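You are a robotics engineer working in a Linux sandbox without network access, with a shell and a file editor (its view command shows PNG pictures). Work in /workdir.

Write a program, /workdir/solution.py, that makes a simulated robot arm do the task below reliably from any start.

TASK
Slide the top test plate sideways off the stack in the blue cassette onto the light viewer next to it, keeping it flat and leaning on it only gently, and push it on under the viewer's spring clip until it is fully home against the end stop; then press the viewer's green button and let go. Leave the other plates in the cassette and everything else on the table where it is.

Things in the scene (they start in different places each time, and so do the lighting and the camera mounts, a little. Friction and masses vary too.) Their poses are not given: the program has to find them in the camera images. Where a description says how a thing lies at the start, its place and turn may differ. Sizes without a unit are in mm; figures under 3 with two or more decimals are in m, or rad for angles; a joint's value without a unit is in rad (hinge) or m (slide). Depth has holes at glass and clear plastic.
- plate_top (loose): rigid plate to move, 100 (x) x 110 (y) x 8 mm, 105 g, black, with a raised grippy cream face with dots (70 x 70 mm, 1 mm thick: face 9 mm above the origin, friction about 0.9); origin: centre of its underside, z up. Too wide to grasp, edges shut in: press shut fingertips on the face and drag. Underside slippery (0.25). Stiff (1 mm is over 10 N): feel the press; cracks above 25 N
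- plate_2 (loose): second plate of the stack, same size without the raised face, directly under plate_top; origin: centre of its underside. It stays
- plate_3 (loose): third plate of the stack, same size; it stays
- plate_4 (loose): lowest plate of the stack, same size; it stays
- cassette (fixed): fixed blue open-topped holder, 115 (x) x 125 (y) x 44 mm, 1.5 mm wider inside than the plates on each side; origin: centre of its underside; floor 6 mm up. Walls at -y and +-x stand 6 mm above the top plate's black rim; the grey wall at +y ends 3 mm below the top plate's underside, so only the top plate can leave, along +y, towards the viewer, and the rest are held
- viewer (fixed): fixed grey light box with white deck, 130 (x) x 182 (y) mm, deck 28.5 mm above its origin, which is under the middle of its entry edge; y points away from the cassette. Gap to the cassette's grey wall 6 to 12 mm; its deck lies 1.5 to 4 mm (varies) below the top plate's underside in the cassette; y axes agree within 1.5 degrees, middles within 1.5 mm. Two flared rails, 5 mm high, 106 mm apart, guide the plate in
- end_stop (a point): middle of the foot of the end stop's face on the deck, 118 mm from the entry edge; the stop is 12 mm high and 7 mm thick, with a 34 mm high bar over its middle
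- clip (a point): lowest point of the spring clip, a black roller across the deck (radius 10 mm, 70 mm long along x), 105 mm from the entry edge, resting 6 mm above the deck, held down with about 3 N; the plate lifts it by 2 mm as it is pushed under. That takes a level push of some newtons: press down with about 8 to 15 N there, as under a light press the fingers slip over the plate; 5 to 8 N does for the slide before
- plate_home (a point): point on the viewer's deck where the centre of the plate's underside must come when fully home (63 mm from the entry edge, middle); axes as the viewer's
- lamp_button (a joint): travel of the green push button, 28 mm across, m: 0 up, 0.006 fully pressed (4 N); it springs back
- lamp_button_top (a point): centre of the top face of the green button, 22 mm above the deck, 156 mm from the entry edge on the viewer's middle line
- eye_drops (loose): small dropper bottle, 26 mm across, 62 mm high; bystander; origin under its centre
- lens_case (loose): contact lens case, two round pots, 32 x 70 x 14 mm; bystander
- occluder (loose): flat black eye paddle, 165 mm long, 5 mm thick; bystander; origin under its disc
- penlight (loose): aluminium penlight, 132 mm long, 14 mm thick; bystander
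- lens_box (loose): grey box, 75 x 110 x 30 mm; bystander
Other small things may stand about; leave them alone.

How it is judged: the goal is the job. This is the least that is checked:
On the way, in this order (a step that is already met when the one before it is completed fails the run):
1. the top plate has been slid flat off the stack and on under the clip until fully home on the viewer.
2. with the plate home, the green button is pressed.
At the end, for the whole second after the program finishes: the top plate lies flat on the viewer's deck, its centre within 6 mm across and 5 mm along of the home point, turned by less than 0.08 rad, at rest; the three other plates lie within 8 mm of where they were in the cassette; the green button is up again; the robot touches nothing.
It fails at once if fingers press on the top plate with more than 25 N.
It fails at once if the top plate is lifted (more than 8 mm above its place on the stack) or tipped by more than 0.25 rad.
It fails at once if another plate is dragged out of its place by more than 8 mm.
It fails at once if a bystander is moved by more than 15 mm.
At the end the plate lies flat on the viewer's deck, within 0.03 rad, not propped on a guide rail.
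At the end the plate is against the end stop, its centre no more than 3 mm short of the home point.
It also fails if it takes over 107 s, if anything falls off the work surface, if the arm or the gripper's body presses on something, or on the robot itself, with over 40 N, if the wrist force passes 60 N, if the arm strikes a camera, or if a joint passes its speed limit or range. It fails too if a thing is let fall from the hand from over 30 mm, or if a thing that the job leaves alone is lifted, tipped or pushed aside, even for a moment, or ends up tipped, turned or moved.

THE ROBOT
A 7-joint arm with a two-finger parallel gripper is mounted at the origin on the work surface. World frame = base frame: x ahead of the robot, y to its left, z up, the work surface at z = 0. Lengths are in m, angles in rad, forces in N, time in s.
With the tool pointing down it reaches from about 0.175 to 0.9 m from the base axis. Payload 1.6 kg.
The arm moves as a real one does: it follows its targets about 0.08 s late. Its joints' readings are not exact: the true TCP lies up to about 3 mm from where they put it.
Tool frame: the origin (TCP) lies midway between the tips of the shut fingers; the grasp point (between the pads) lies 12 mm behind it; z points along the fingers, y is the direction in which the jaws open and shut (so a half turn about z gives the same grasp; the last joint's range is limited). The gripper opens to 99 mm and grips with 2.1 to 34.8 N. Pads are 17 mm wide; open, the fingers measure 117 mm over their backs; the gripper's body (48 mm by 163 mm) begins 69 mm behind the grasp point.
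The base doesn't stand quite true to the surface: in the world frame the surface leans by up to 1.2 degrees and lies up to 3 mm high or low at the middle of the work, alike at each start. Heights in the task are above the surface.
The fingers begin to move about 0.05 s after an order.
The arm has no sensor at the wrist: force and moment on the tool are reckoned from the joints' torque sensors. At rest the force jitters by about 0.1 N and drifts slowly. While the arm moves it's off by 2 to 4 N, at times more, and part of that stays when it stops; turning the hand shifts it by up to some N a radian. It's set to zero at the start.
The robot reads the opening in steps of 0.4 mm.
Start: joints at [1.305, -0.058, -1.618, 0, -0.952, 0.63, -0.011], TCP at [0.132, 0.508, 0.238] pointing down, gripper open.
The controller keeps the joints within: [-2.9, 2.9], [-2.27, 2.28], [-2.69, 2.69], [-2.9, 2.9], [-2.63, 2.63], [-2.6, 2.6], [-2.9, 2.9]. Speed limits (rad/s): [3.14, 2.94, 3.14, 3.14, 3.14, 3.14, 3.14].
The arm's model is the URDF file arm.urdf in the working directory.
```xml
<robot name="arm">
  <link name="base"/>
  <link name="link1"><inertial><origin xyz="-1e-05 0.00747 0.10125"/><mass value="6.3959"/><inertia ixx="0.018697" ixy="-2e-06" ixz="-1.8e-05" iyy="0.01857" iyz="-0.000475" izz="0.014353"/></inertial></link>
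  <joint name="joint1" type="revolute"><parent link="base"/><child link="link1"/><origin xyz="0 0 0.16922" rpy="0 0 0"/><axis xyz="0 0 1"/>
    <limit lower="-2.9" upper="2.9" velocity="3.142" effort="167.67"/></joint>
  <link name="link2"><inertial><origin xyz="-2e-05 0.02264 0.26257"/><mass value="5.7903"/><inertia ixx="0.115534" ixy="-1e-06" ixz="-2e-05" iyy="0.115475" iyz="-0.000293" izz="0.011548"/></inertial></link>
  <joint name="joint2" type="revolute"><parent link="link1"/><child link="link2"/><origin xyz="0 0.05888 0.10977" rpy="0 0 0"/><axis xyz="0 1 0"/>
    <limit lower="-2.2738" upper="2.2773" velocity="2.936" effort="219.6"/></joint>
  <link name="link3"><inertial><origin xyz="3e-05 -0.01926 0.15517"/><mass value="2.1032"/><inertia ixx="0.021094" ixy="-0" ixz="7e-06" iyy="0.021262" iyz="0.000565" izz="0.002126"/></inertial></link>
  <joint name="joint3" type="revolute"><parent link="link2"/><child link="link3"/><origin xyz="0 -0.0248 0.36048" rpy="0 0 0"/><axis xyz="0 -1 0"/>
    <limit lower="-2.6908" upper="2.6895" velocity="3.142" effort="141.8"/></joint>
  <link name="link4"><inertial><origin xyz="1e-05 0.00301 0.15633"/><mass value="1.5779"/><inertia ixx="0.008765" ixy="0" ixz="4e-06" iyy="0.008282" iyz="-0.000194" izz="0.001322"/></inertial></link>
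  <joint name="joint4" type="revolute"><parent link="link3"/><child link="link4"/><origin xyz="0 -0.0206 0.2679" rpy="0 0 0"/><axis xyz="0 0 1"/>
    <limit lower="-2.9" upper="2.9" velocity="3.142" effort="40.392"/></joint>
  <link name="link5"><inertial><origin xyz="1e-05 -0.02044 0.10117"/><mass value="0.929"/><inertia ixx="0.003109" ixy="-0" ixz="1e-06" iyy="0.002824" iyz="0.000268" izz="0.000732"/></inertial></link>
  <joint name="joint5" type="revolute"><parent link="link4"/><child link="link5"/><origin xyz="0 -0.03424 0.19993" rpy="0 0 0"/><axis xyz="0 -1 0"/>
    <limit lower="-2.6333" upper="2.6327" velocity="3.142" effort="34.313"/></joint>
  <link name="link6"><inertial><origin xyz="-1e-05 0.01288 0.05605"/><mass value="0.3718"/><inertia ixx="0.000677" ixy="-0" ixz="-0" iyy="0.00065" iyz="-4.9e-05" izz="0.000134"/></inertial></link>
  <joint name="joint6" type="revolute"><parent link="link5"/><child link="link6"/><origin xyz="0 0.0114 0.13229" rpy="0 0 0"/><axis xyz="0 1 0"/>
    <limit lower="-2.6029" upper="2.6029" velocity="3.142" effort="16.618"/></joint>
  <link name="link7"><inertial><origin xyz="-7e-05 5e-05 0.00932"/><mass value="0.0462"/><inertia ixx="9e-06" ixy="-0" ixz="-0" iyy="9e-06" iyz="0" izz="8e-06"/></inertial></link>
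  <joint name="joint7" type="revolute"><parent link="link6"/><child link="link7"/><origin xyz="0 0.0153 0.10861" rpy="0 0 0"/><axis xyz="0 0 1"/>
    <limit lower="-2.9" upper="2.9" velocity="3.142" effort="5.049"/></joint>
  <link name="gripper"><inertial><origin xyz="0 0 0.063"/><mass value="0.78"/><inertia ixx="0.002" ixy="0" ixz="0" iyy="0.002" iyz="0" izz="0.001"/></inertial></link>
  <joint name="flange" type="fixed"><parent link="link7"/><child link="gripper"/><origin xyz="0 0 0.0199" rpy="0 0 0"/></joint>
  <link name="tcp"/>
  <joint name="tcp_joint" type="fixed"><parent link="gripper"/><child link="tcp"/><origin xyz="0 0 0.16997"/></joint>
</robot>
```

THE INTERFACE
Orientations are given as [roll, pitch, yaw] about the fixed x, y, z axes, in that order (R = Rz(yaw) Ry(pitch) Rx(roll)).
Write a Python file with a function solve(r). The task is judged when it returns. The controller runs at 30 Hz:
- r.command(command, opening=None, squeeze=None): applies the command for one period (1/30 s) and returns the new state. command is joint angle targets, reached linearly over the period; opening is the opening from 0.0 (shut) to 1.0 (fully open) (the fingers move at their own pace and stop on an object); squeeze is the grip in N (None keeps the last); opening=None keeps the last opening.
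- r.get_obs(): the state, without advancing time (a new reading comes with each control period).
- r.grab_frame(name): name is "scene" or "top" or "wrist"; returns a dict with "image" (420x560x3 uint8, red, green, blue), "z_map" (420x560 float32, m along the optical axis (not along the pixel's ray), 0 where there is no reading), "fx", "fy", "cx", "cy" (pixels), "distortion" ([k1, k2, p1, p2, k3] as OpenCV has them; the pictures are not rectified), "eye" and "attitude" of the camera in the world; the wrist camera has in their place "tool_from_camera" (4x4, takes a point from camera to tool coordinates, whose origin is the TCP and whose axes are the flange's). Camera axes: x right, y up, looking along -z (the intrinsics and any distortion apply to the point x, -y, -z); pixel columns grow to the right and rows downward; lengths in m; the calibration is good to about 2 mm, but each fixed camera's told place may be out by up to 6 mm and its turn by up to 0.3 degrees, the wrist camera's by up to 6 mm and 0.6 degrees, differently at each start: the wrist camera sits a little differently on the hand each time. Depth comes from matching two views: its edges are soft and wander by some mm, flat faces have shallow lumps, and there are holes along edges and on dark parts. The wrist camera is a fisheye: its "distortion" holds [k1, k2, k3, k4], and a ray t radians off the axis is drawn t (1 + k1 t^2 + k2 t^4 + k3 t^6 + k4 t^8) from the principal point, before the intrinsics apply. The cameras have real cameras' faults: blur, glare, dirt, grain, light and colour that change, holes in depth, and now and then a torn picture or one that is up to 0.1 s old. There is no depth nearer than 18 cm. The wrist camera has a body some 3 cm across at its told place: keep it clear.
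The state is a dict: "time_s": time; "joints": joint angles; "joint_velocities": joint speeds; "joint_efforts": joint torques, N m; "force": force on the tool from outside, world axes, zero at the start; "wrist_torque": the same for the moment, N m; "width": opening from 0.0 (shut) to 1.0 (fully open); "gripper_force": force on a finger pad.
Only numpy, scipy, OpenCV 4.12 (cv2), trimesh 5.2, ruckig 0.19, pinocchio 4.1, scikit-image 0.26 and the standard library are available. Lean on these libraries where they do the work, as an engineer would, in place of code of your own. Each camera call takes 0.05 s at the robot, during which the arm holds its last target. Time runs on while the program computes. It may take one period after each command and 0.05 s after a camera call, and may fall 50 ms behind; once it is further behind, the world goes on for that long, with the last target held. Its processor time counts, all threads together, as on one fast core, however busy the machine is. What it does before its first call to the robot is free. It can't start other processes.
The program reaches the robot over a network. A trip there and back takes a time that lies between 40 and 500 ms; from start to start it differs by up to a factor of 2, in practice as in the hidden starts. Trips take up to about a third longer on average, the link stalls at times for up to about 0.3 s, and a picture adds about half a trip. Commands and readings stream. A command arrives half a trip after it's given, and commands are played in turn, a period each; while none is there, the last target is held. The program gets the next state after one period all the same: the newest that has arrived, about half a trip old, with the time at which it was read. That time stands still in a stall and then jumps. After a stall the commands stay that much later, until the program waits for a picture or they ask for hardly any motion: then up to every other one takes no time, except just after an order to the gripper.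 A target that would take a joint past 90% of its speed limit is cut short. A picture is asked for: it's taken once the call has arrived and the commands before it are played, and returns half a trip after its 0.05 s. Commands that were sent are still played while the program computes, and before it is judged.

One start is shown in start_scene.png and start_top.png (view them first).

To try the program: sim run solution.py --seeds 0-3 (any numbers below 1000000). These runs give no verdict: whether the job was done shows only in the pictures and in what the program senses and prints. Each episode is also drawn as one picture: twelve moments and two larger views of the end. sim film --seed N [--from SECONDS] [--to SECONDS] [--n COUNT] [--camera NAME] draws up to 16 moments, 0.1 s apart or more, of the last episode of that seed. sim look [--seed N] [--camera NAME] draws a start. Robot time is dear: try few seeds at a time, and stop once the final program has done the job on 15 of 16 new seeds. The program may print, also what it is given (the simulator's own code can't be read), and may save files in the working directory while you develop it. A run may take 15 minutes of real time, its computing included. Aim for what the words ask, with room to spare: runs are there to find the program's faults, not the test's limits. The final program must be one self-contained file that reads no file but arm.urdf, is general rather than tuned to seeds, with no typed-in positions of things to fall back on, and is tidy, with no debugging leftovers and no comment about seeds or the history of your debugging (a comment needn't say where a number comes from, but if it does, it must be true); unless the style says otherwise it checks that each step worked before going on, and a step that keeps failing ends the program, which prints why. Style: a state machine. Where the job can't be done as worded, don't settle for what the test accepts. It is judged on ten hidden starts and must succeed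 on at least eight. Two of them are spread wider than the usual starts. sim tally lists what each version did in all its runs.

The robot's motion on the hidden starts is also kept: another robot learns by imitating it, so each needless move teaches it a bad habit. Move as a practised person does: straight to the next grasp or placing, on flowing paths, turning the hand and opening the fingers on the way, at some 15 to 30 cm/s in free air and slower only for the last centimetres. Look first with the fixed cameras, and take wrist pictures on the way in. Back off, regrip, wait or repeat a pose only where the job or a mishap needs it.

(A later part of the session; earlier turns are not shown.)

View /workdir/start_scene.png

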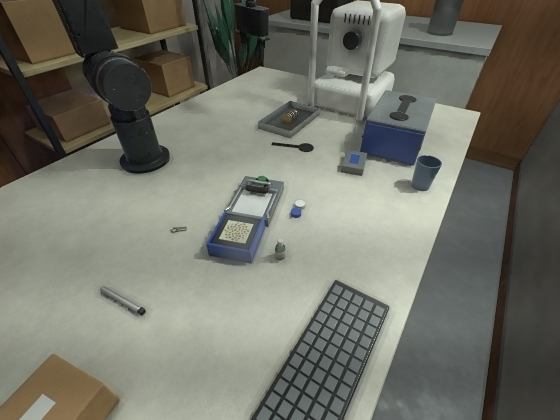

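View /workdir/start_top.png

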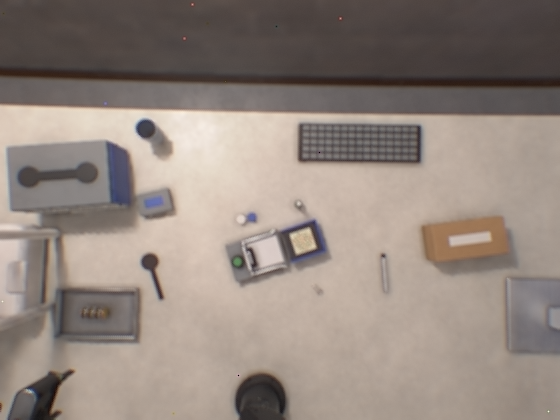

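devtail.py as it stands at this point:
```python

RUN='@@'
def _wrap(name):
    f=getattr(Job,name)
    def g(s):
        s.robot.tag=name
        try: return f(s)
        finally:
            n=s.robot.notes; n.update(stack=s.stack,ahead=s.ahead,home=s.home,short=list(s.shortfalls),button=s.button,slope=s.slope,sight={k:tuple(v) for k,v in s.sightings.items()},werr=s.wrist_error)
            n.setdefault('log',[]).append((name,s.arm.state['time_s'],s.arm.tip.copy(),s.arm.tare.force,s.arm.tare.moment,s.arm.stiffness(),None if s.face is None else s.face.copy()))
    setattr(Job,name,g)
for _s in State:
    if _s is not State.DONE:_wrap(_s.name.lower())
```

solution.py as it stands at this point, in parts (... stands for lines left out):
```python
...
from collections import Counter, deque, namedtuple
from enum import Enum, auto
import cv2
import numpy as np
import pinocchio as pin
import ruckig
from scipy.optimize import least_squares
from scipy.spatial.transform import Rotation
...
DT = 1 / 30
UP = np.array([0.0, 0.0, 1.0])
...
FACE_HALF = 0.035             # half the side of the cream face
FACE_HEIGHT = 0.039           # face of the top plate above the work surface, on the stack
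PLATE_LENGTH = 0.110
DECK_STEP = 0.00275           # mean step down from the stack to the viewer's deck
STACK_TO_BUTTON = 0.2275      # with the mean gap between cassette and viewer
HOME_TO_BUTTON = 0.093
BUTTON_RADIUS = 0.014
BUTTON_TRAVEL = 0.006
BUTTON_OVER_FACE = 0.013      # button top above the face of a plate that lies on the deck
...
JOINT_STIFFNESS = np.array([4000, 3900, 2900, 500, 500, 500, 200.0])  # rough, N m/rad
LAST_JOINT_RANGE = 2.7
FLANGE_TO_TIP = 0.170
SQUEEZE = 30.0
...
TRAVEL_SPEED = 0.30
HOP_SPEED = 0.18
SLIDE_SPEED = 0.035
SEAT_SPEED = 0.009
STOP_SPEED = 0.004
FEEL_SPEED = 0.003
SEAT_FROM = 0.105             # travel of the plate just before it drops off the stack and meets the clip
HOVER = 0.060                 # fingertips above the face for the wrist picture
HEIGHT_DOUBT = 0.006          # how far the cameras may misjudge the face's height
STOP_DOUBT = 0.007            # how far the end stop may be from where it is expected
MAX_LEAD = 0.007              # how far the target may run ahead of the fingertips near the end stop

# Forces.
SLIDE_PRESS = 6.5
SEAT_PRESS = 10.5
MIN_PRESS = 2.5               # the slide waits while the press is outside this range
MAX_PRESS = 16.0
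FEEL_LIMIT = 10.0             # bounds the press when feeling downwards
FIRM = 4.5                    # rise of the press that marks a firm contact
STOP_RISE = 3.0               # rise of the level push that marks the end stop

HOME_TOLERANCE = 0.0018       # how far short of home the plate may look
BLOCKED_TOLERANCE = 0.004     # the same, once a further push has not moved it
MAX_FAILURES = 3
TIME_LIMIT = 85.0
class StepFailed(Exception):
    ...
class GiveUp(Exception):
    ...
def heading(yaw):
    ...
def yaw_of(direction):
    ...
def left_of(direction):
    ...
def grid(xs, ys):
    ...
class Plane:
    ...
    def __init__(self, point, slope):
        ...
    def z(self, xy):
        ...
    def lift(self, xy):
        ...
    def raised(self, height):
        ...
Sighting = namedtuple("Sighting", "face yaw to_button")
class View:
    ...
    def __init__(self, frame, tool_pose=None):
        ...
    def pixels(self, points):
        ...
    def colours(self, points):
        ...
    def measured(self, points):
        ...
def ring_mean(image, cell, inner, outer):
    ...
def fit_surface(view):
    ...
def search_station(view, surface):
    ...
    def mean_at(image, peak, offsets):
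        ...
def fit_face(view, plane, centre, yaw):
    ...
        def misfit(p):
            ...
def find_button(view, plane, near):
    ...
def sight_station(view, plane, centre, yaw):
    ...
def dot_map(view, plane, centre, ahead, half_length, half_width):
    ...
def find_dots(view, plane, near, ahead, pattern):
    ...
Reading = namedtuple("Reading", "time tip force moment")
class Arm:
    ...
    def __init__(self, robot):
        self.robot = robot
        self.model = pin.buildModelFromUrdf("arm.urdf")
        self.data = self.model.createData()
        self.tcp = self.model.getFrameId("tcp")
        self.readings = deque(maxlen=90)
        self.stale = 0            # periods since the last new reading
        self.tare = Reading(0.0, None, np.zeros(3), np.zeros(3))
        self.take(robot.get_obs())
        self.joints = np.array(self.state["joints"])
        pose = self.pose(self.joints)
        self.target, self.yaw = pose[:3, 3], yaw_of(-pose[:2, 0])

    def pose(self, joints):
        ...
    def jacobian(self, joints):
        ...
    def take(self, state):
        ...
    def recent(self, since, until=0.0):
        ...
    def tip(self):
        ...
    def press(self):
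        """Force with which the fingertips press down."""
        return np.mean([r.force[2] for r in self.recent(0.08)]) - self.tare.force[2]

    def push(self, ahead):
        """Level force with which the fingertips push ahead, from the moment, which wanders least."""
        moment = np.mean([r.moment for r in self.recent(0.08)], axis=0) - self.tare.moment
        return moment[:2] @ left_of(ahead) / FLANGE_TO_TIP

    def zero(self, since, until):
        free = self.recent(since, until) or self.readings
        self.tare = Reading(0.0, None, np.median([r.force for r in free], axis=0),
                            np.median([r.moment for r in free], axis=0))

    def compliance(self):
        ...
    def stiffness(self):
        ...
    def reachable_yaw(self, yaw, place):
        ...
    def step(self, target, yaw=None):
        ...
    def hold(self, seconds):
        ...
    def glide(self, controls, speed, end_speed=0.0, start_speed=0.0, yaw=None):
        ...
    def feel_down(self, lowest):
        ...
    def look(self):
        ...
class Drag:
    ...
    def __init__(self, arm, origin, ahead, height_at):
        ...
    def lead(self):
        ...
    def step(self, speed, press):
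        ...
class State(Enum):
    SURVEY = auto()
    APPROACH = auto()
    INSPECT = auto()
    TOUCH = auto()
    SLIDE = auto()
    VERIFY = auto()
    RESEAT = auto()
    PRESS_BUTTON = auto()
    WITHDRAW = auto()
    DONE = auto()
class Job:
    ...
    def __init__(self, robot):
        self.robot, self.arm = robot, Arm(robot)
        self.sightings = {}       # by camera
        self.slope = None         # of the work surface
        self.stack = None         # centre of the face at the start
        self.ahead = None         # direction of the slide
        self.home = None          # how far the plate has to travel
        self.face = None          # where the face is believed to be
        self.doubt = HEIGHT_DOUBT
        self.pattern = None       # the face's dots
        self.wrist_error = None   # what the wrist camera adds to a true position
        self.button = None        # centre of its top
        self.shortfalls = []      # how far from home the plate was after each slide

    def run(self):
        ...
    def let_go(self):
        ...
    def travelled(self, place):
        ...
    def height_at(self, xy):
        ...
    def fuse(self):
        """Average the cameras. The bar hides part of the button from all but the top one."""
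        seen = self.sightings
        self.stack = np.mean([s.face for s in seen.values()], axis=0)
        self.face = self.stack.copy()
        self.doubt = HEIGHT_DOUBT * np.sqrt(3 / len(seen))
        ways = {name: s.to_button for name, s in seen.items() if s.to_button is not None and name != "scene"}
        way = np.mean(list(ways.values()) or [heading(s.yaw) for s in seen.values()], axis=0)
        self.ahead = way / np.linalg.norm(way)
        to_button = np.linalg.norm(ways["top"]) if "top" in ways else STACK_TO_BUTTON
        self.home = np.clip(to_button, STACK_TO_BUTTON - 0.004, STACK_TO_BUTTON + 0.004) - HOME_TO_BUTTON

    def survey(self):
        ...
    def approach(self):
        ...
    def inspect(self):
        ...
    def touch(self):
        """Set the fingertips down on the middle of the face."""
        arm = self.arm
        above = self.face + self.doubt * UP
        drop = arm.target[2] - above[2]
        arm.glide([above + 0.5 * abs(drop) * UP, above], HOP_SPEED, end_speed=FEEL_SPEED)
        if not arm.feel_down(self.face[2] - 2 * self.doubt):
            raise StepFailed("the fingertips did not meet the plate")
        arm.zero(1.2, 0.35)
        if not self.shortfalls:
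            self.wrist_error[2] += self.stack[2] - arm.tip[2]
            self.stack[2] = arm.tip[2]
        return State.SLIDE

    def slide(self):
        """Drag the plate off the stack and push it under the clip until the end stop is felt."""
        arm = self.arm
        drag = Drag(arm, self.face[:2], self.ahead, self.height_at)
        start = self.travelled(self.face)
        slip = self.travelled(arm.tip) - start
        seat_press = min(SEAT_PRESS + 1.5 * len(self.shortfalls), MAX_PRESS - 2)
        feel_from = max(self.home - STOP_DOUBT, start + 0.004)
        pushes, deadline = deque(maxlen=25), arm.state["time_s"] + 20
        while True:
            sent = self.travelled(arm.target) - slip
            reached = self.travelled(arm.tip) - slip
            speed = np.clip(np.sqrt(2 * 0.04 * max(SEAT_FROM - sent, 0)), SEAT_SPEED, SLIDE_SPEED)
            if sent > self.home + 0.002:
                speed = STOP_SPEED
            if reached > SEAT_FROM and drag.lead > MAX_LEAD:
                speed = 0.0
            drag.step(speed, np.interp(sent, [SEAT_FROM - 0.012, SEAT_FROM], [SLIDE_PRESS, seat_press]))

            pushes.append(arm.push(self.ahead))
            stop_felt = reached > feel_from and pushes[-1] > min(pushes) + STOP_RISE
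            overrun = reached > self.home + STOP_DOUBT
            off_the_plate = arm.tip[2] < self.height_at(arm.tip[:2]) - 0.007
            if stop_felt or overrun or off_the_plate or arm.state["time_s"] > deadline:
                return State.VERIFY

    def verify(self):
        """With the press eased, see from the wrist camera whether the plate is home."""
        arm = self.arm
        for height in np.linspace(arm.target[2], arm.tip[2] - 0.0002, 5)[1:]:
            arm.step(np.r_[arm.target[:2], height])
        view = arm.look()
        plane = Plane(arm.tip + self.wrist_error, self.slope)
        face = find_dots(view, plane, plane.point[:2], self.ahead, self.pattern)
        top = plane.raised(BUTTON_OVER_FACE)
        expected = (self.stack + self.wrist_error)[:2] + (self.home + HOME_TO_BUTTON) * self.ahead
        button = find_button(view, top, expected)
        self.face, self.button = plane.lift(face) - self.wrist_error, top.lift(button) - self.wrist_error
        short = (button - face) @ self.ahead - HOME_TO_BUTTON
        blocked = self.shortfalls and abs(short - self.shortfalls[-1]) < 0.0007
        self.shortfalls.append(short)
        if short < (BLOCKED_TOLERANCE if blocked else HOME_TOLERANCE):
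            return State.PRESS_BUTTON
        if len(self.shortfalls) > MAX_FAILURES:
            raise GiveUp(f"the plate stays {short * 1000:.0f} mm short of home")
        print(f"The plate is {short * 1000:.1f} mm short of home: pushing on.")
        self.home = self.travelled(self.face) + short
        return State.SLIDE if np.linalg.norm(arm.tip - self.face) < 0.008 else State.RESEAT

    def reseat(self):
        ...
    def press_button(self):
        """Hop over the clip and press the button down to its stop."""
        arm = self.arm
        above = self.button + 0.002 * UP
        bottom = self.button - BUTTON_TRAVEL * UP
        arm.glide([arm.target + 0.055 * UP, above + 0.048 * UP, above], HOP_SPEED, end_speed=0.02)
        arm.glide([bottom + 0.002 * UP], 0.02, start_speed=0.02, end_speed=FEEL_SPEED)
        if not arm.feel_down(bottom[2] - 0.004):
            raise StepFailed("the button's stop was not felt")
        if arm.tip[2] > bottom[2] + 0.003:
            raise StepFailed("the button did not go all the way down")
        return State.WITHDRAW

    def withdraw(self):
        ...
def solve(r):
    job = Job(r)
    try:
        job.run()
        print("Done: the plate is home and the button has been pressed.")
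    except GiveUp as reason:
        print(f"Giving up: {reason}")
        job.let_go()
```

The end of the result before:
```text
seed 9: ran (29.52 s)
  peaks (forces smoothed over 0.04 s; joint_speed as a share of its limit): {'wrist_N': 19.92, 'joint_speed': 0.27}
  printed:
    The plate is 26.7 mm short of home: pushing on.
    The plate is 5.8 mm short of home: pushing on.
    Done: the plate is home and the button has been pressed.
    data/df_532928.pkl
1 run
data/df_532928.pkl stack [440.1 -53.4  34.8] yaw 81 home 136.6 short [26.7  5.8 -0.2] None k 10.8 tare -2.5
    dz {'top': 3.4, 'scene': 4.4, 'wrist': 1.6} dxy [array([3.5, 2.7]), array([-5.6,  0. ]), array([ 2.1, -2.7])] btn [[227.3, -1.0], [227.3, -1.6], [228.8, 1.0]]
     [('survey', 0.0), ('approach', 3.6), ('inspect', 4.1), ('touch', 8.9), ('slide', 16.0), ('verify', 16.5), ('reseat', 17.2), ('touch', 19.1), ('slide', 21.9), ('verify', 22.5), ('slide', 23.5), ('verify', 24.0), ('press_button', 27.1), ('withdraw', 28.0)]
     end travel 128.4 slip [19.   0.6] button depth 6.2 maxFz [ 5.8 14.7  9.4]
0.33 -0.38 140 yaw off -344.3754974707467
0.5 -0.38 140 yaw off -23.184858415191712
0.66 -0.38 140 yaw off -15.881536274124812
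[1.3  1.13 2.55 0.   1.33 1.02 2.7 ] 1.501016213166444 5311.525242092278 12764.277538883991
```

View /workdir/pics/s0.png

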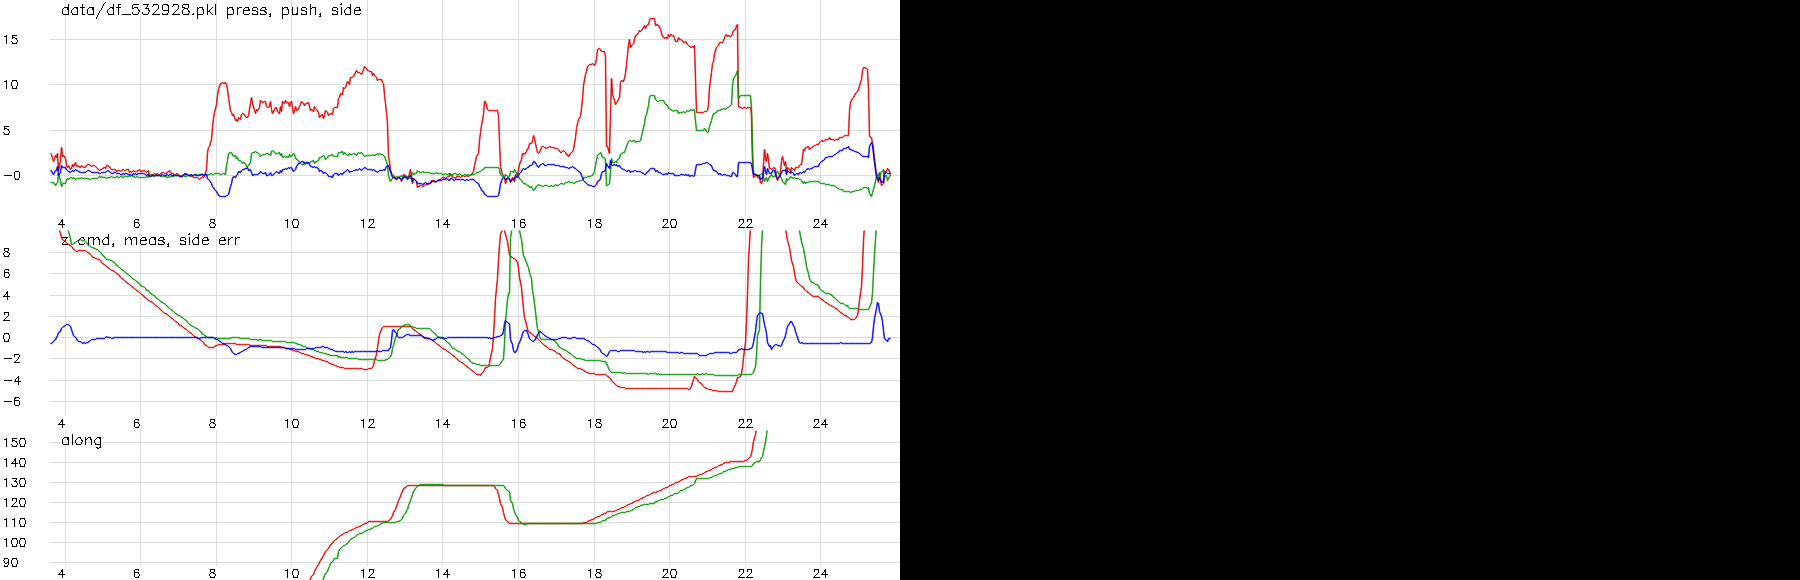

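```bash
cd /workdir; python - <<'E'
s=open('solution.py').read()
def rep(a,b):
    global s
    assert s.count(a)==1,a
    s=s.replace(a,b)
rep("min(SEAT_PRESS + 1.5 * len(self.shortfalls), MAX_PRESS - 2)","SEAT_PRESS + RETRY_PRESS * len(self.shortfalls)")
rep("SEAT_PRESS = 10.5\n","SEAT_PRESS = 10.5\nRETRY_PRESS = 1.0             # added for each push that ended short\n")
rep('''HOME_TOLERANCE):
            return''','''HOME_TOLERANCE):
            print(f"The plate is home: {-short * 1000:+.1f} mm along, {aside * 1000:+.1f} mm across.")
            return''')
rep('''        blocked = self''','''        aside = (face - button) @ left_of(self.ahead)
        blocked = self''')
rep('''all the way down")
''','''all the way down")
        print(f"The button is on its stop, {(self.button[2] - arm.tip[2]) * 1000:.1f} mm down.")
''')
rep('print("Done: the plate is home and the button has been pressed.")','print("Done.")')
rep('''        self.tare = Reading(0.0, None, np.zeros(3), np.zeros(3))
''','''        self.force_tare, self.moment_tare = np.zeros(3), np.zeros(3)
''')
rep("self.tare.force[2]","self.force_tare[2]")
rep("- self.tare.moment","- self.moment_tare")
rep('''        free = self.recent(since, until) or self.readings
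        self.tare = Reading(0.0, None, np.median([r.force for r in free], axis=0),
                            np.median([r.moment for r in free], axis=0))
''','''        """Take the readings of a past stretch without contact as the zero of force and moment."""
        free = self.recent(since, until) or self.readings
        self.force_tare = np.median([r.force for r in free], axis=0)
        self.moment_tare = np.median([r.moment for r in free], axis=0)
''')
rep("        self.doubt = HEIGHT_DOUBT\n","        self.doubt = HEIGHT_DOUBT  # about its height\n")
rep('''        if not self.shortfalls:
            self.wrist''','''        if not self.shortfalls:  # the first touch gives the stack's true height
            self.wrist''')
open('solution.py','w').write(s)
E
sed -i 's/s.arm.tare.force,s.arm.tare.moment/s.arm.force_tare,s.arm.moment_tare/' devtail.py
awk 'length>120' solution.py; sed -n '1,80p;/^class State/,$p' solution.py; sim run solution.py --seeds 100-107
```

```text
"""Slide the top test plate from the cassette onto the light viewer, then press the green button.

The program is a state machine (see Job):

    SURVEY -> APPROACH -> INSPECT -> TOUCH -> SLIDE -> VERIFY -> PRESS_BUTTON -> WITHDRAW -> DONE

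If VERIFY finds the plate short of home it goes back to SLIDE, by way of RESEAT and TOUCH when the
fingers have slipped far over the plate. A state that keeps failing ends the program with the reason.
Lengths are in m, forces in N, angles in rad.
"""
from collections import Counter, deque, namedtuple
from enum import Enum, auto

import cv2
import numpy as np
import pinocchio as pin
import ruckig
from scipy.optimize import least_squares
from scipy.spatial.transform import Rotation

cv2.setNumThreads(1)

DT = 1 / 30
UP = np.array([0.0, 0.0, 1.0])

# Sizes of the things.
FACE_HALF = 0.035             # half the side of the cream face
FACE_HEIGHT = 0.039           # face of the top plate above the work surface, on the stack
PLATE_LENGTH = 0.110
DECK_STEP = 0.00275           # mean step down from the stack to the viewer's deck
STACK_TO_BUTTON = 0.2275      # with the mean gap between cassette and viewer
HOME_TO_BUTTON = 0.093
BUTTON_RADIUS = 0.014
BUTTON_TRAVEL = 0.006
BUTTON_OVER_FACE = 0.013      # button top above the face of a plate that lies on the deck

# The arm.
JOINT_STIFFNESS = np.array([4000, 3900, 2900, 500, 500, 500, 200.0])  # rough, N m/rad
LAST_JOINT_RANGE = 2.7
FLANGE_TO_TIP = 0.170
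SQUEEZE = 30.0

# Motion.
TRAVEL_SPEED = 0.30
HOP_SPEED = 0.18
SLIDE_SPEED = 0.035
SEAT_SPEED = 0.009
STOP_SPEED = 0.004
FEEL_SPEED = 0.003
SEAT_FROM = 0.105             # travel of the plate just before it drops off the stack and meets the clip
HOVER = 0.060                 # fingertips above the face for the wrist picture
HEIGHT_DOUBT = 0.006          # how far the cameras may misjudge the face's height
STOP_DOUBT = 0.007            # how far the end stop may be from where it is expected
MAX_LEAD = 0.007              # how far the target may run ahead of the fingertips near the end stop

# Forces.
SLIDE_PRESS = 6.5
SEAT_PRESS = 10.5
RETRY_PRESS = 1.0             # added for each push that ended short
MIN_PRESS = 2.5               # the slide waits while the press is outside this range
MAX_PRESS = 16.0
FEEL_LIMIT = 10.0             # bounds the press when feeling downwards
FIRM = 4.5                    # rise of the press that marks a firm contact
STOP_RISE = 3.0               # rise of the level push that marks the end stop

HOME_TOLERANCE = 0.0018       # how far short of home the plate may look
BLOCKED_TOLERANCE = 0.004     # the same, once a further push has not moved it
MAX_FAILURES = 3
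TIME_LIMIT = 85.0


class StepFailed(Exception):
    """A step did not do what it should; the text says what was wrong."""


class GiveUp(Exception):
    """The job can't be finished; the text says why."""


# ---------------------------------------------------------------- geometry
class State(Enum):
    SURVEY = auto()
    APPROACH = auto()
    INSPECT = auto()
    TOUCH = auto()
    SLIDE = auto()
    VERIFY = auto()
    RESEAT = auto()
    PRESS_BUTTON = auto()
    WITHDRAW = auto()
    DONE = auto()


class Job:
    """Each state is the method of its name, which returns the next state or raises StepFailed."""

    def __init__(self, robot):
        self.robot, self.arm = robot, Arm(robot)
        self.sightings = {}       # by camera
        self.slope = None         # of the work surface
        self.stack = None         # centre of the face at the start
        self.ahead = None         # direction of the slide
        self.home = None          # how far the plate has to travel
        self.face = None          # where the face is believed to be
        self.doubt = HEIGHT_DOUBT  # about its height
        self.pattern = None       # the face's dots
        self.wrist_error = None   # what the wrist camera adds to a true position
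        self.button = None        # centre of its top
        self.shortfalls = []      # how far from home the plate was after each slide

    def run(self):
        state, failures = State.SURVEY, Counter()
        while state is not State.DONE:
            if self.arm.state["time_s"] > TIME_LIMIT:
                raise GiveUp(f"time ran out before {state.name}")
            try:
                state = getattr(self, state.name.lower())()
            except StepFailed as failure:
                failures[state] += 1
                if failures[state] >= MAX_FAILURES:
                    raise GiveUp(f"{state.name} keeps failing: {failure}") from None
                print(f"{state.name} failed, trying again: {failure}")

    def let_go(self):
        """Take the fingertips off whatever they may be touching."""
        if self.stack is not None and self.arm.target[2] < self.stack[2] + 0.03:
            self.arm.glide([self.arm.target + 0.04 * UP], HOP_SPEED)

    def travelled(self, place):
        return (place[:2] - self.stack[:2]) @ self.ahead

    def height_at(self, xy):
        """Expected height of the face's centre: past the stack's edge the plate leans down to the deck."""
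        past_edge = np.clip(self.travelled(xy) - PLATE_LENGTH / 2, 0, PLATE_LENGTH / 2)
        return Plane(self.stack, self.slope).z(xy) - DECK_STEP * past_edge / PLATE_LENGTH

    def fuse(self):
        """Average the cameras. The bar hides part of the button from all but the top one."""
        seen = self.sightings
        self.stack = np.mean([s.face for s in seen.values()], axis=0)
        self.face = self.stack.copy()
        self.doubt = HEIGHT_DOUBT * np.sqrt(3 / len(seen))
        ways = {name: s.to_button for name, s in seen.items() if s.to_button is not None and name != "scene"}
        way = np.mean(list(ways.values()) or [heading(s.yaw) for s in seen.values()], axis=0)
        self.ahead = way / np.linalg.norm(way)
        to_button = np.linalg.norm(ways["top"]) if "top" in ways else STACK_TO_BUTTON
        self.home = np.clip(to_button, STACK_TO_BUTTON - 0.004, STACK_TO_BUTTON + 0.004) - HOME_TO_BUTTON

    def survey(self):
        """Find the plate and the viewer with the fixed cameras."""
        self.sightings, slopes, troubles = {}, [], []
        for name in ("top", "scene"):
            view = View(self.robot.grab_frame(name))
            try:
                surface = fit_surface(view)
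                slopes.append(surface.slope)
                top = self.sightings.get("top")
                guess = (top.face[:2], top.yaw) if top else search_station(view, surface)
                self.sightings[name] = sight_station(view, surface.raised(FACE_HEIGHT), *guess)
            except StepFailed as trouble:
                troubles.append(f"{name} camera: {trouble}")
        if not self.sightings:
            raise StepFailed("; ".join(troubles))
        self.slope = np.mean(slopes, axis=0)
        self.fuse()
        return State.APPROACH

    def approach(self):
        """Swing over to the plate, shutting the fingers and turning the wrist camera towards the viewer."""
        arm = self.arm
        hover = self.face + HOVER * UP
        across = (hover - arm.target) * [1, 1, 0]
        arm.glide([arm.target + 0.4 * across, hover - 0.12 * across + 0.08 * UP, hover], TRAVEL_SPEED,
                  yaw=arm.reachable_yaw(yaw_of(self.ahead), hover))
        return State.INSPECT

    def inspect(self):
        """Measure the face from close by and learn its dots."""
        self.arm.hold(0.13)
        view = self.arm.look()
        if self.arm.state["width"] > 0.05:
            raise StepFailed("the fingers are not shut")
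        seen = sight_station(view, Plane(self.face, self.slope), self.face[:2], yaw_of(self.ahead))
        self.sightings["wrist"] = seen
        self.fuse()
        self.pattern = dot_map(view, Plane(seen.face, self.slope), seen.face[:2], self.ahead, 31, 31)
        self.wrist_error = seen.face - self.stack
        return State.TOUCH

    def touch(self):
        """Set the fingertips down on the middle of the face."""
        arm = self.arm
        above = self.face + self.doubt * UP
        drop = arm.target[2] - above[2]
        arm.glide([above + 0.5 * abs(drop) * UP, above], HOP_SPEED, end_speed=FEEL_SPEED)
        if not arm.feel_down(self.face[2] - 2 * self.doubt):
            raise StepFailed("the fingertips did not meet the plate")
        arm.zero(1.2, 0.35)
        if not self.shortfalls:  # the first touch gives the stack's true height
            self.wrist_error[2] += self.stack[2] - arm.tip[2]
            self.stack[2] = arm.tip[2]
        return State.SLIDE

    def slide(self):
        """Drag the plate off the stack and push it under the clip until the end stop is felt."""
        arm = self.arm
        drag = Drag(arm, self.face[:2], self.ahead, self.height_at)
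        start = self.travelled(self.face)
        slip = self.travelled(arm.tip) - start
        seat_press = SEAT_PRESS + RETRY_PRESS * len(self.shortfalls)
        feel_from = max(self.home - STOP_DOUBT, start + 0.004)
        pushes, deadline = deque(maxlen=25), arm.state["time_s"] + 20
        while True:
            sent = self.travelled(arm.target) - slip
            reached = self.travelled(arm.tip) - slip
            speed = np.clip(np.sqrt(2 * 0.04 * max(SEAT_FROM - sent, 0)), SEAT_SPEED, SLIDE_SPEED)
            if sent > self.home + 0.002:
                speed = STOP_SPEED
            if reached > SEAT_FROM and drag.lead > MAX_LEAD:
                speed = 0.0
            drag.step(speed, np.interp(sent, [SEAT_FROM - 0.012, SEAT_FROM], [SLIDE_PRESS, seat_press]))

            pushes.append(arm.push(self.ahead))
            stop_felt = reached > feel_from and pushes[-1] > min(pushes) + STOP_RISE
            overrun = reached > self.home + STOP_DOUBT
            off_the_plate = arm.tip[2] < self.height_at(arm.tip[:2]) - 0.007
            if stop_felt or overrun or off_the_plate or arm.state["time_s"] > deadline:
                return State.VERIFY

    def verify(self):
        """With the press eased, see from the wrist camera whether the plate is home."""
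        arm = self.arm
        for height in np.linspace(arm.target[2], arm.tip[2] - 0.0002, 5)[1:]:
            arm.step(np.r_[arm.target[:2], height])
        view = arm.look()
        plane = Plane(arm.tip + self.wrist_error, self.slope)
        face = find_dots(view, plane, plane.point[:2], self.ahead, self.pattern)
        top = plane.raised(BUTTON_OVER_FACE)
        expected = (self.stack + self.wrist_error)[:2] + (self.home + HOME_TO_BUTTON) * self.ahead
        button = find_button(view, top, expected)
        self.face, self.button = plane.lift(face) - self.wrist_error, top.lift(button) - self.wrist_error
        short = (button - face) @ self.ahead - HOME_TO_BUTTON
        aside = (face - button) @ left_of(self.ahead)
        blocked = self.shortfalls and abs(short - self.shortfalls[-1]) < 0.0007
        self.shortfalls.append(short)
        if short < (BLOCKED_TOLERANCE if blocked else HOME_TOLERANCE):
            print(f"The plate is home: {-short * 1000:+.1f} mm along, {aside * 1000:+.1f} mm across.")
            return State.PRESS_BUTTON
        if len(self.shortfalls) > MAX_FAILURES:
            raise GiveUp(f"the plate stays {short * 1000:.0f} mm short of home")
        print(f"The plate is {short * 1000:.1f} mm short of home: pushing on.")
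        self.home = self.travelled(self.face) + short
        return State.SLIDE if np.linalg.norm(arm.tip - self.face) < 0.008 else State.RESEAT

    def reseat(self):
        """Lift the fingertips and bring them back over the middle of the face."""
        arm = self.arm
        self.doubt = 0.003
        above = self.face + 0.01 * UP
        arm.glide([arm.target + 0.015 * UP, above + 0.005 * UP, above], HOP_SPEED)
        return State.TOUCH

    def press_button(self):
        """Hop over the clip and press the button down to its stop."""
        arm = self.arm
        above = self.button + 0.002 * UP
        bottom = self.button - BUTTON_TRAVEL * UP
        arm.glide([arm.target + 0.055 * UP, above + 0.048 * UP, above], HOP_SPEED, end_speed=0.02)
        arm.glide([bottom + 0.002 * UP], 0.02, start_speed=0.02, end_speed=FEEL_SPEED)
        if not arm.feel_down(bottom[2] - 0.004):
            raise StepFailed("the button's stop was not felt")
        if arm.tip[2] > bottom[2] + 0.003:
            raise StepFailed("the button did not go all the way down")
        print(f"The button is on its stop, {(self.button[2] - arm.tip[2]) * 1000:.1f} mm down.")
        return State.WITHDRAW

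    def withdraw(self):
        """Let go of the button and rise clear."""
        arm = self.arm
        arm.glide([self.button + 0.06 * UP], HOP_SPEED)
        if arm.tip[2] < self.button[2] + 0.005:
            arm.hold(0.5)
            if arm.tip[2] < self.button[2] + 0.005:
                raise StepFailed("the fingertips have not left the button")
        return State.DONE


def solve(r):
    job = Job(r)
    try:
        job.run()
        print("Done.")
    except GiveUp as reason:
        print(f"Giving up: {reason}")
        job.let_go()
seed 100: ran (22.22 s)
  peaks (forces smoothed over 0.04 s; joint_speed as a share of its limit): {'wrist_N': 15.6, 'joint_speed': 0.23}
  printed:
    The plate is home: +0.1 mm along, +0.0 mm across.
    The button is on its stop, 5.9 mm down.
    Done.
seed 101: ran (23.82 s)
  peaks (forces smoothed over 0.04 s; joint_speed as a share of its limit): {'wrist_N': 13.64, 'joint_speed': 0.29}
  printed:
    The plate is home: -0.5 mm along, -1.3 mm across.
    The button is on its stop, 5.9 mm down.
    Done.
seed 102: ran (21.51 s)
  peaks (forces smoothed over 0.04 s; joint_speed as a share of its limit): {'wrist_N': 15.97, 'joint_speed': 0.25}
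  printed:
    The plate is home: -0.5 mm along, +0.7 mm across.
    The button is on its stop, 6.4 mm down.
    Done.
seed 103: ran (21.94 s)
  peaks (forces smoothed over 0.04 s; joint_speed as a share of its limit): {'wrist_N': 15.17, 'joint_speed': 0.3}
  printed:
    The plate is home: -0.1 mm along, -1.1 mm across.
    The button is on its stop, 6.2 mm down.
    Done.
seed 104: ran (22.64 s)
  peaks (forces smoothed over 0.04 s; joint_speed as a share of its limit): {'wrist_N': 15.26, 'joint_speed': 0.25}
  printed:
    The plate is home: +0.0 mm along, +0.7 mm across.
    The button is on its stop, 5.8 mm down.
    Done.
seed 105: ran (22.57 s)
  peaks (forces smoothed over 0.04 s; joint_speed as a share of its limit): {'wrist_N': 15.99, 'joint_speed': 0.25}
  printed:
    The plate is home: +0.8 mm along, +0.1 mm across.
    The button is on its stop, 6.2 mm down.
    Done.
seed 106: ran (24.09 s)
  peaks (forces smoothed over 0.04 s; joint_speed as a share of its limit): {'wrist_N': 15.32, 'joint_speed': 0.3}
  printed:
    The plate is home: +0.7 mm along, -1.9 mm across.
    The button is on its stop, 6.2 mm down.
    Done.
seed 107: ran (19.79 s)
  peaks (forces smoothed over 0.04 s; joint_speed as a share of its limit): {'wrist_N': 12.42, 'joint_speed': 0.31}
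  printed:
    The plate is home: -0.3 mm along, -1.1 mm across.
    The button is on its stop, 5.8 mm down.
    Done.
seed 100 drawn, picture: /workdir/pics/film_26_100.png
seed 101 drawn, picture: /workdir/pics/film_26_101.png
seed 102 drawn, picture: /workdir/pics/film_26_102.png
seed 103 drawn, picture: /workdir/pics/film_26_103.png
seed 104 drawn, picture: /workdir/pics/film_26_104.png
seed 105 drawn, picture: /workdir/pics/film_26_105.png
seed 106 drawn, picture: /workdir/pics/film_26_106.png
seed 107 drawn, picture: /workdir/pics/film_26_107.png
8 run
```

```bash
cd /workdir; sim run solution.py --seeds 108-115 | grep -v drawn; python - <<'E'
import cv2,glob,numpy as np
fs=[sorted(glob.glob(f'pics/film_*_{s}.png'))[-1] for s in range(100,116)]
ims=[cv2.resize(cv2.imread(f)[810:1050,740:1040],None,fx=1.5,fy=1.5,interpolation=cv2.INTER_CUBIC) for f in fs]
cv2.imwrite('pics/m.png',np.vstack([np.hstack(ims[i:i+4]) for i in range(0,16,4)]))
E
sim film --seed 106 --from 0 --to 24 --n 16 --camera top; sim tally solution.py
```

View /workdir/pics/m.png

```text
seed 108: ran (23.87 s)
  peaks (forces smoothed over 0.04 s; joint_speed as a share of its limit): {'wrist_N': 13.6, 'joint_speed': 0.27}
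  printed:
    The plate is home: +0.2 mm along, -1.9 mm across.
    The button is on its stop, 5.8 mm down.
    Done.
seed 109: ran (23.24 s)
  peaks (forces smoothed over 0.04 s; joint_speed as a share of its limit): {'wrist_N': 16.06, 'joint_speed': 0.23}
  printed:
    The plate is home: -0.4 mm along, +0.8 mm across.
    The button is on its stop, 5.9 mm down.
    Done.
seed 110: ran (22.62 s)
  peaks (forces smoothed over 0.04 s; joint_speed as a share of its limit): {'wrist_N': 15.8, 'joint_speed': 0.24}
  printed:
    The plate is home: -1.1 mm along, -0.0 mm across.
    The button is on its stop, 5.9 mm down.
    Done.
seed 111: ran (23.39 s)
  peaks (forces smoothed over 0.04 s; joint_speed as a share of its limit): {'wrist_N': 13.45, 'joint_speed': 0.3}
  printed:
    The plate is home: -0.3 mm along, -2.6 mm across.
    The button is on its stop, 5.9 mm down.
    Done.
seed 112: ran (22.95 s)
  peaks (forces smoothed over 0.04 s; joint_speed as a share of its limit): {'wrist_N': 16.15, 'joint_speed': 0.23}
  printed:
    The plate is home: -0.4 mm along, +1.2 mm across.
    The button is on its stop, 6.1 mm down.
    Done.
seed 113: ran (23.85 s)
  peaks (forces smoothed over 0.04 s; joint_speed as a share of its limit): {'wrist_N': 13.87, 'joint_speed': 0.31}
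  printed:
    The plate is home: +0.8 mm along, -2.0 mm across.
    The button is on its stop, 6.1 mm down.
    Done.
seed 114: ran (24.34 s)
  peaks (forces smoothed over 0.04 s; joint_speed as a share of its limit): {'wrist_N': 13.4, 'joint_speed': 0.29}
  printed:
    The plate is home: +0.1 mm along, -1.5 mm across.
    The button is on its stop, 6.2 mm down.
    Done.
seed 115: ran (21.13 s)
  peaks (forces smoothed over 0.04 s; joint_speed as a share of its limit): {'wrist_N': 13.66, 'joint_speed': 0.27}
  printed:
    The plate is home: +0.3 mm along, -1.0 mm across.
    The button is on its stop, 5.8 mm down.
    Done.
8 run
picture: /workdir/pics/part_0_106.png
version 1, probe0.py: 4 runs, on seeds 1-4; peak wrist force 0 N, highest fall 0 mm, largest shift of a thing to be left alone 0 mm
version 2, probe1.py: 1 runs, on seeds 1; peak wrist force 9 N, highest fall 0 mm, largest shift of a thing to be left alone 0 mm
version 3, dev.py: 2 runs, on seeds 1,4; peak wrist force 17 N, highest fall 0 mm, largest shift of a thing to be left alone 0 mm
version 4, dev.py: 6 runs, on seeds 2-3,5-8; peak wrist force 20 N, highest fall 0 mm, largest shift of a thing to be left alone 0 mm
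version 5, dev.py: 3 runs, on seeds 5-6,9; peak wrist force 17 N, highest fall 0 mm, largest shift of a thing to be left alone 0 mm
version 6, fault.py: 1 runs, on seeds 3; peak wrist force 11 N, highest fall 0 mm, largest shift of a thing to be left alone 0 mm
version 7, fault.py: 1 runs, on seeds 9; peak wrist force 20 N, highest fall 0 mm, largest shift of a thing to be left alone 0 mm
version 8, solution.py as it stands: 16 runs, on seeds 100-115; peak wrist force 16 N, highest fall 0 mm, largest shift of a thing to be left alone 0 mm
```

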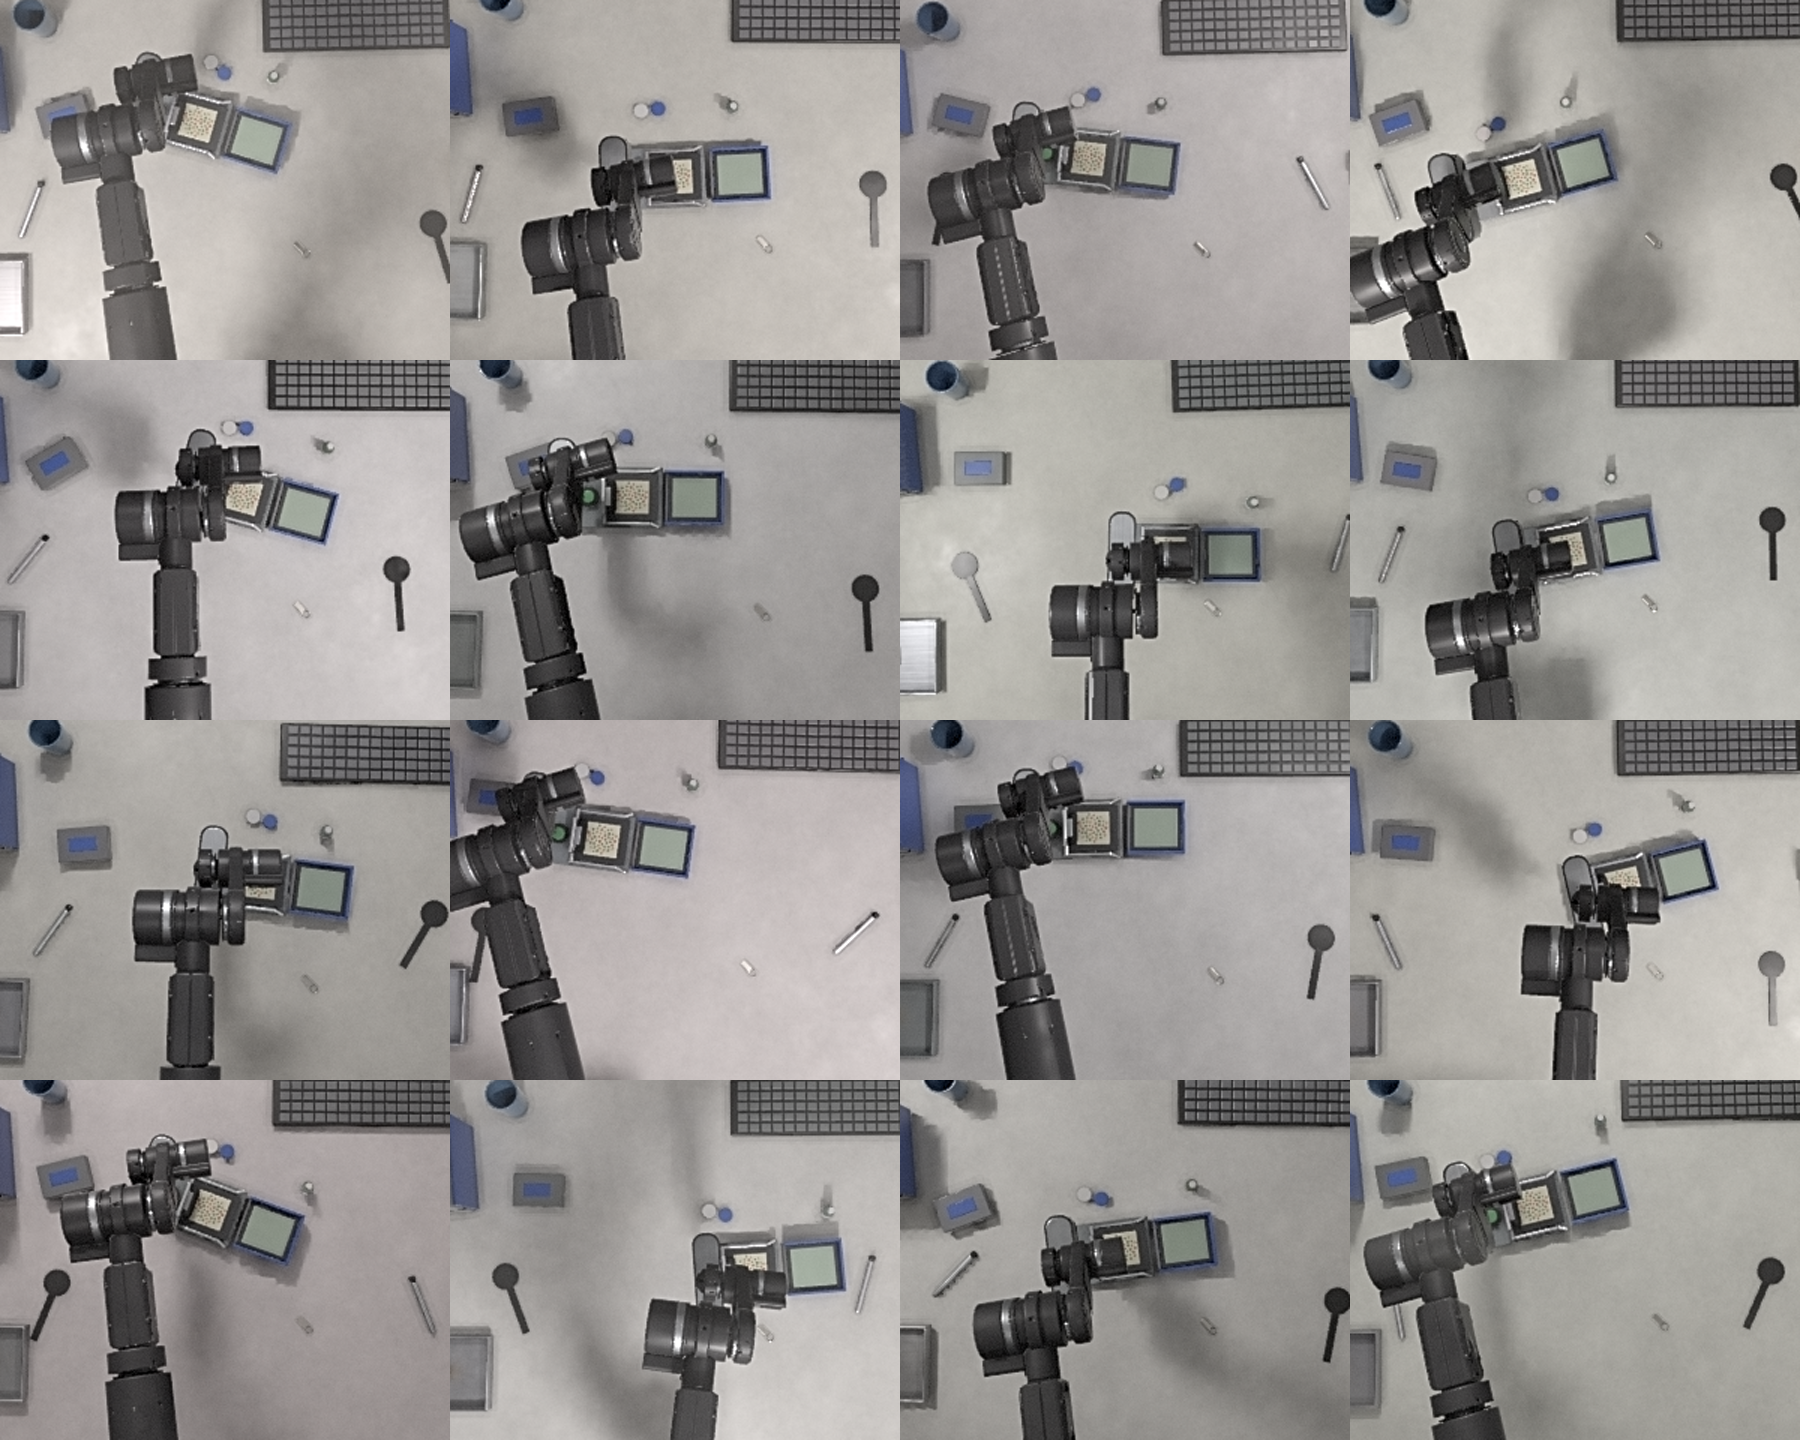

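```bash
cd /workdir; mkdir -p dev; for f in *.py *.sh; do [ $f = solution.py ] || mv $f dev/; done; mv data dev/; rm -rf __pycache__; ls; sim tally solution.py | tail -1
```

```text
arm.urdf
dev
pics
solution.py
start_scene.png
start_top.png
version 8, solution.py as it stands: 16 runs, on seeds 100-115; peak wrist force 16 N, highest fall 0 mm, largest shift of a thing to be left alone 0 mm
```

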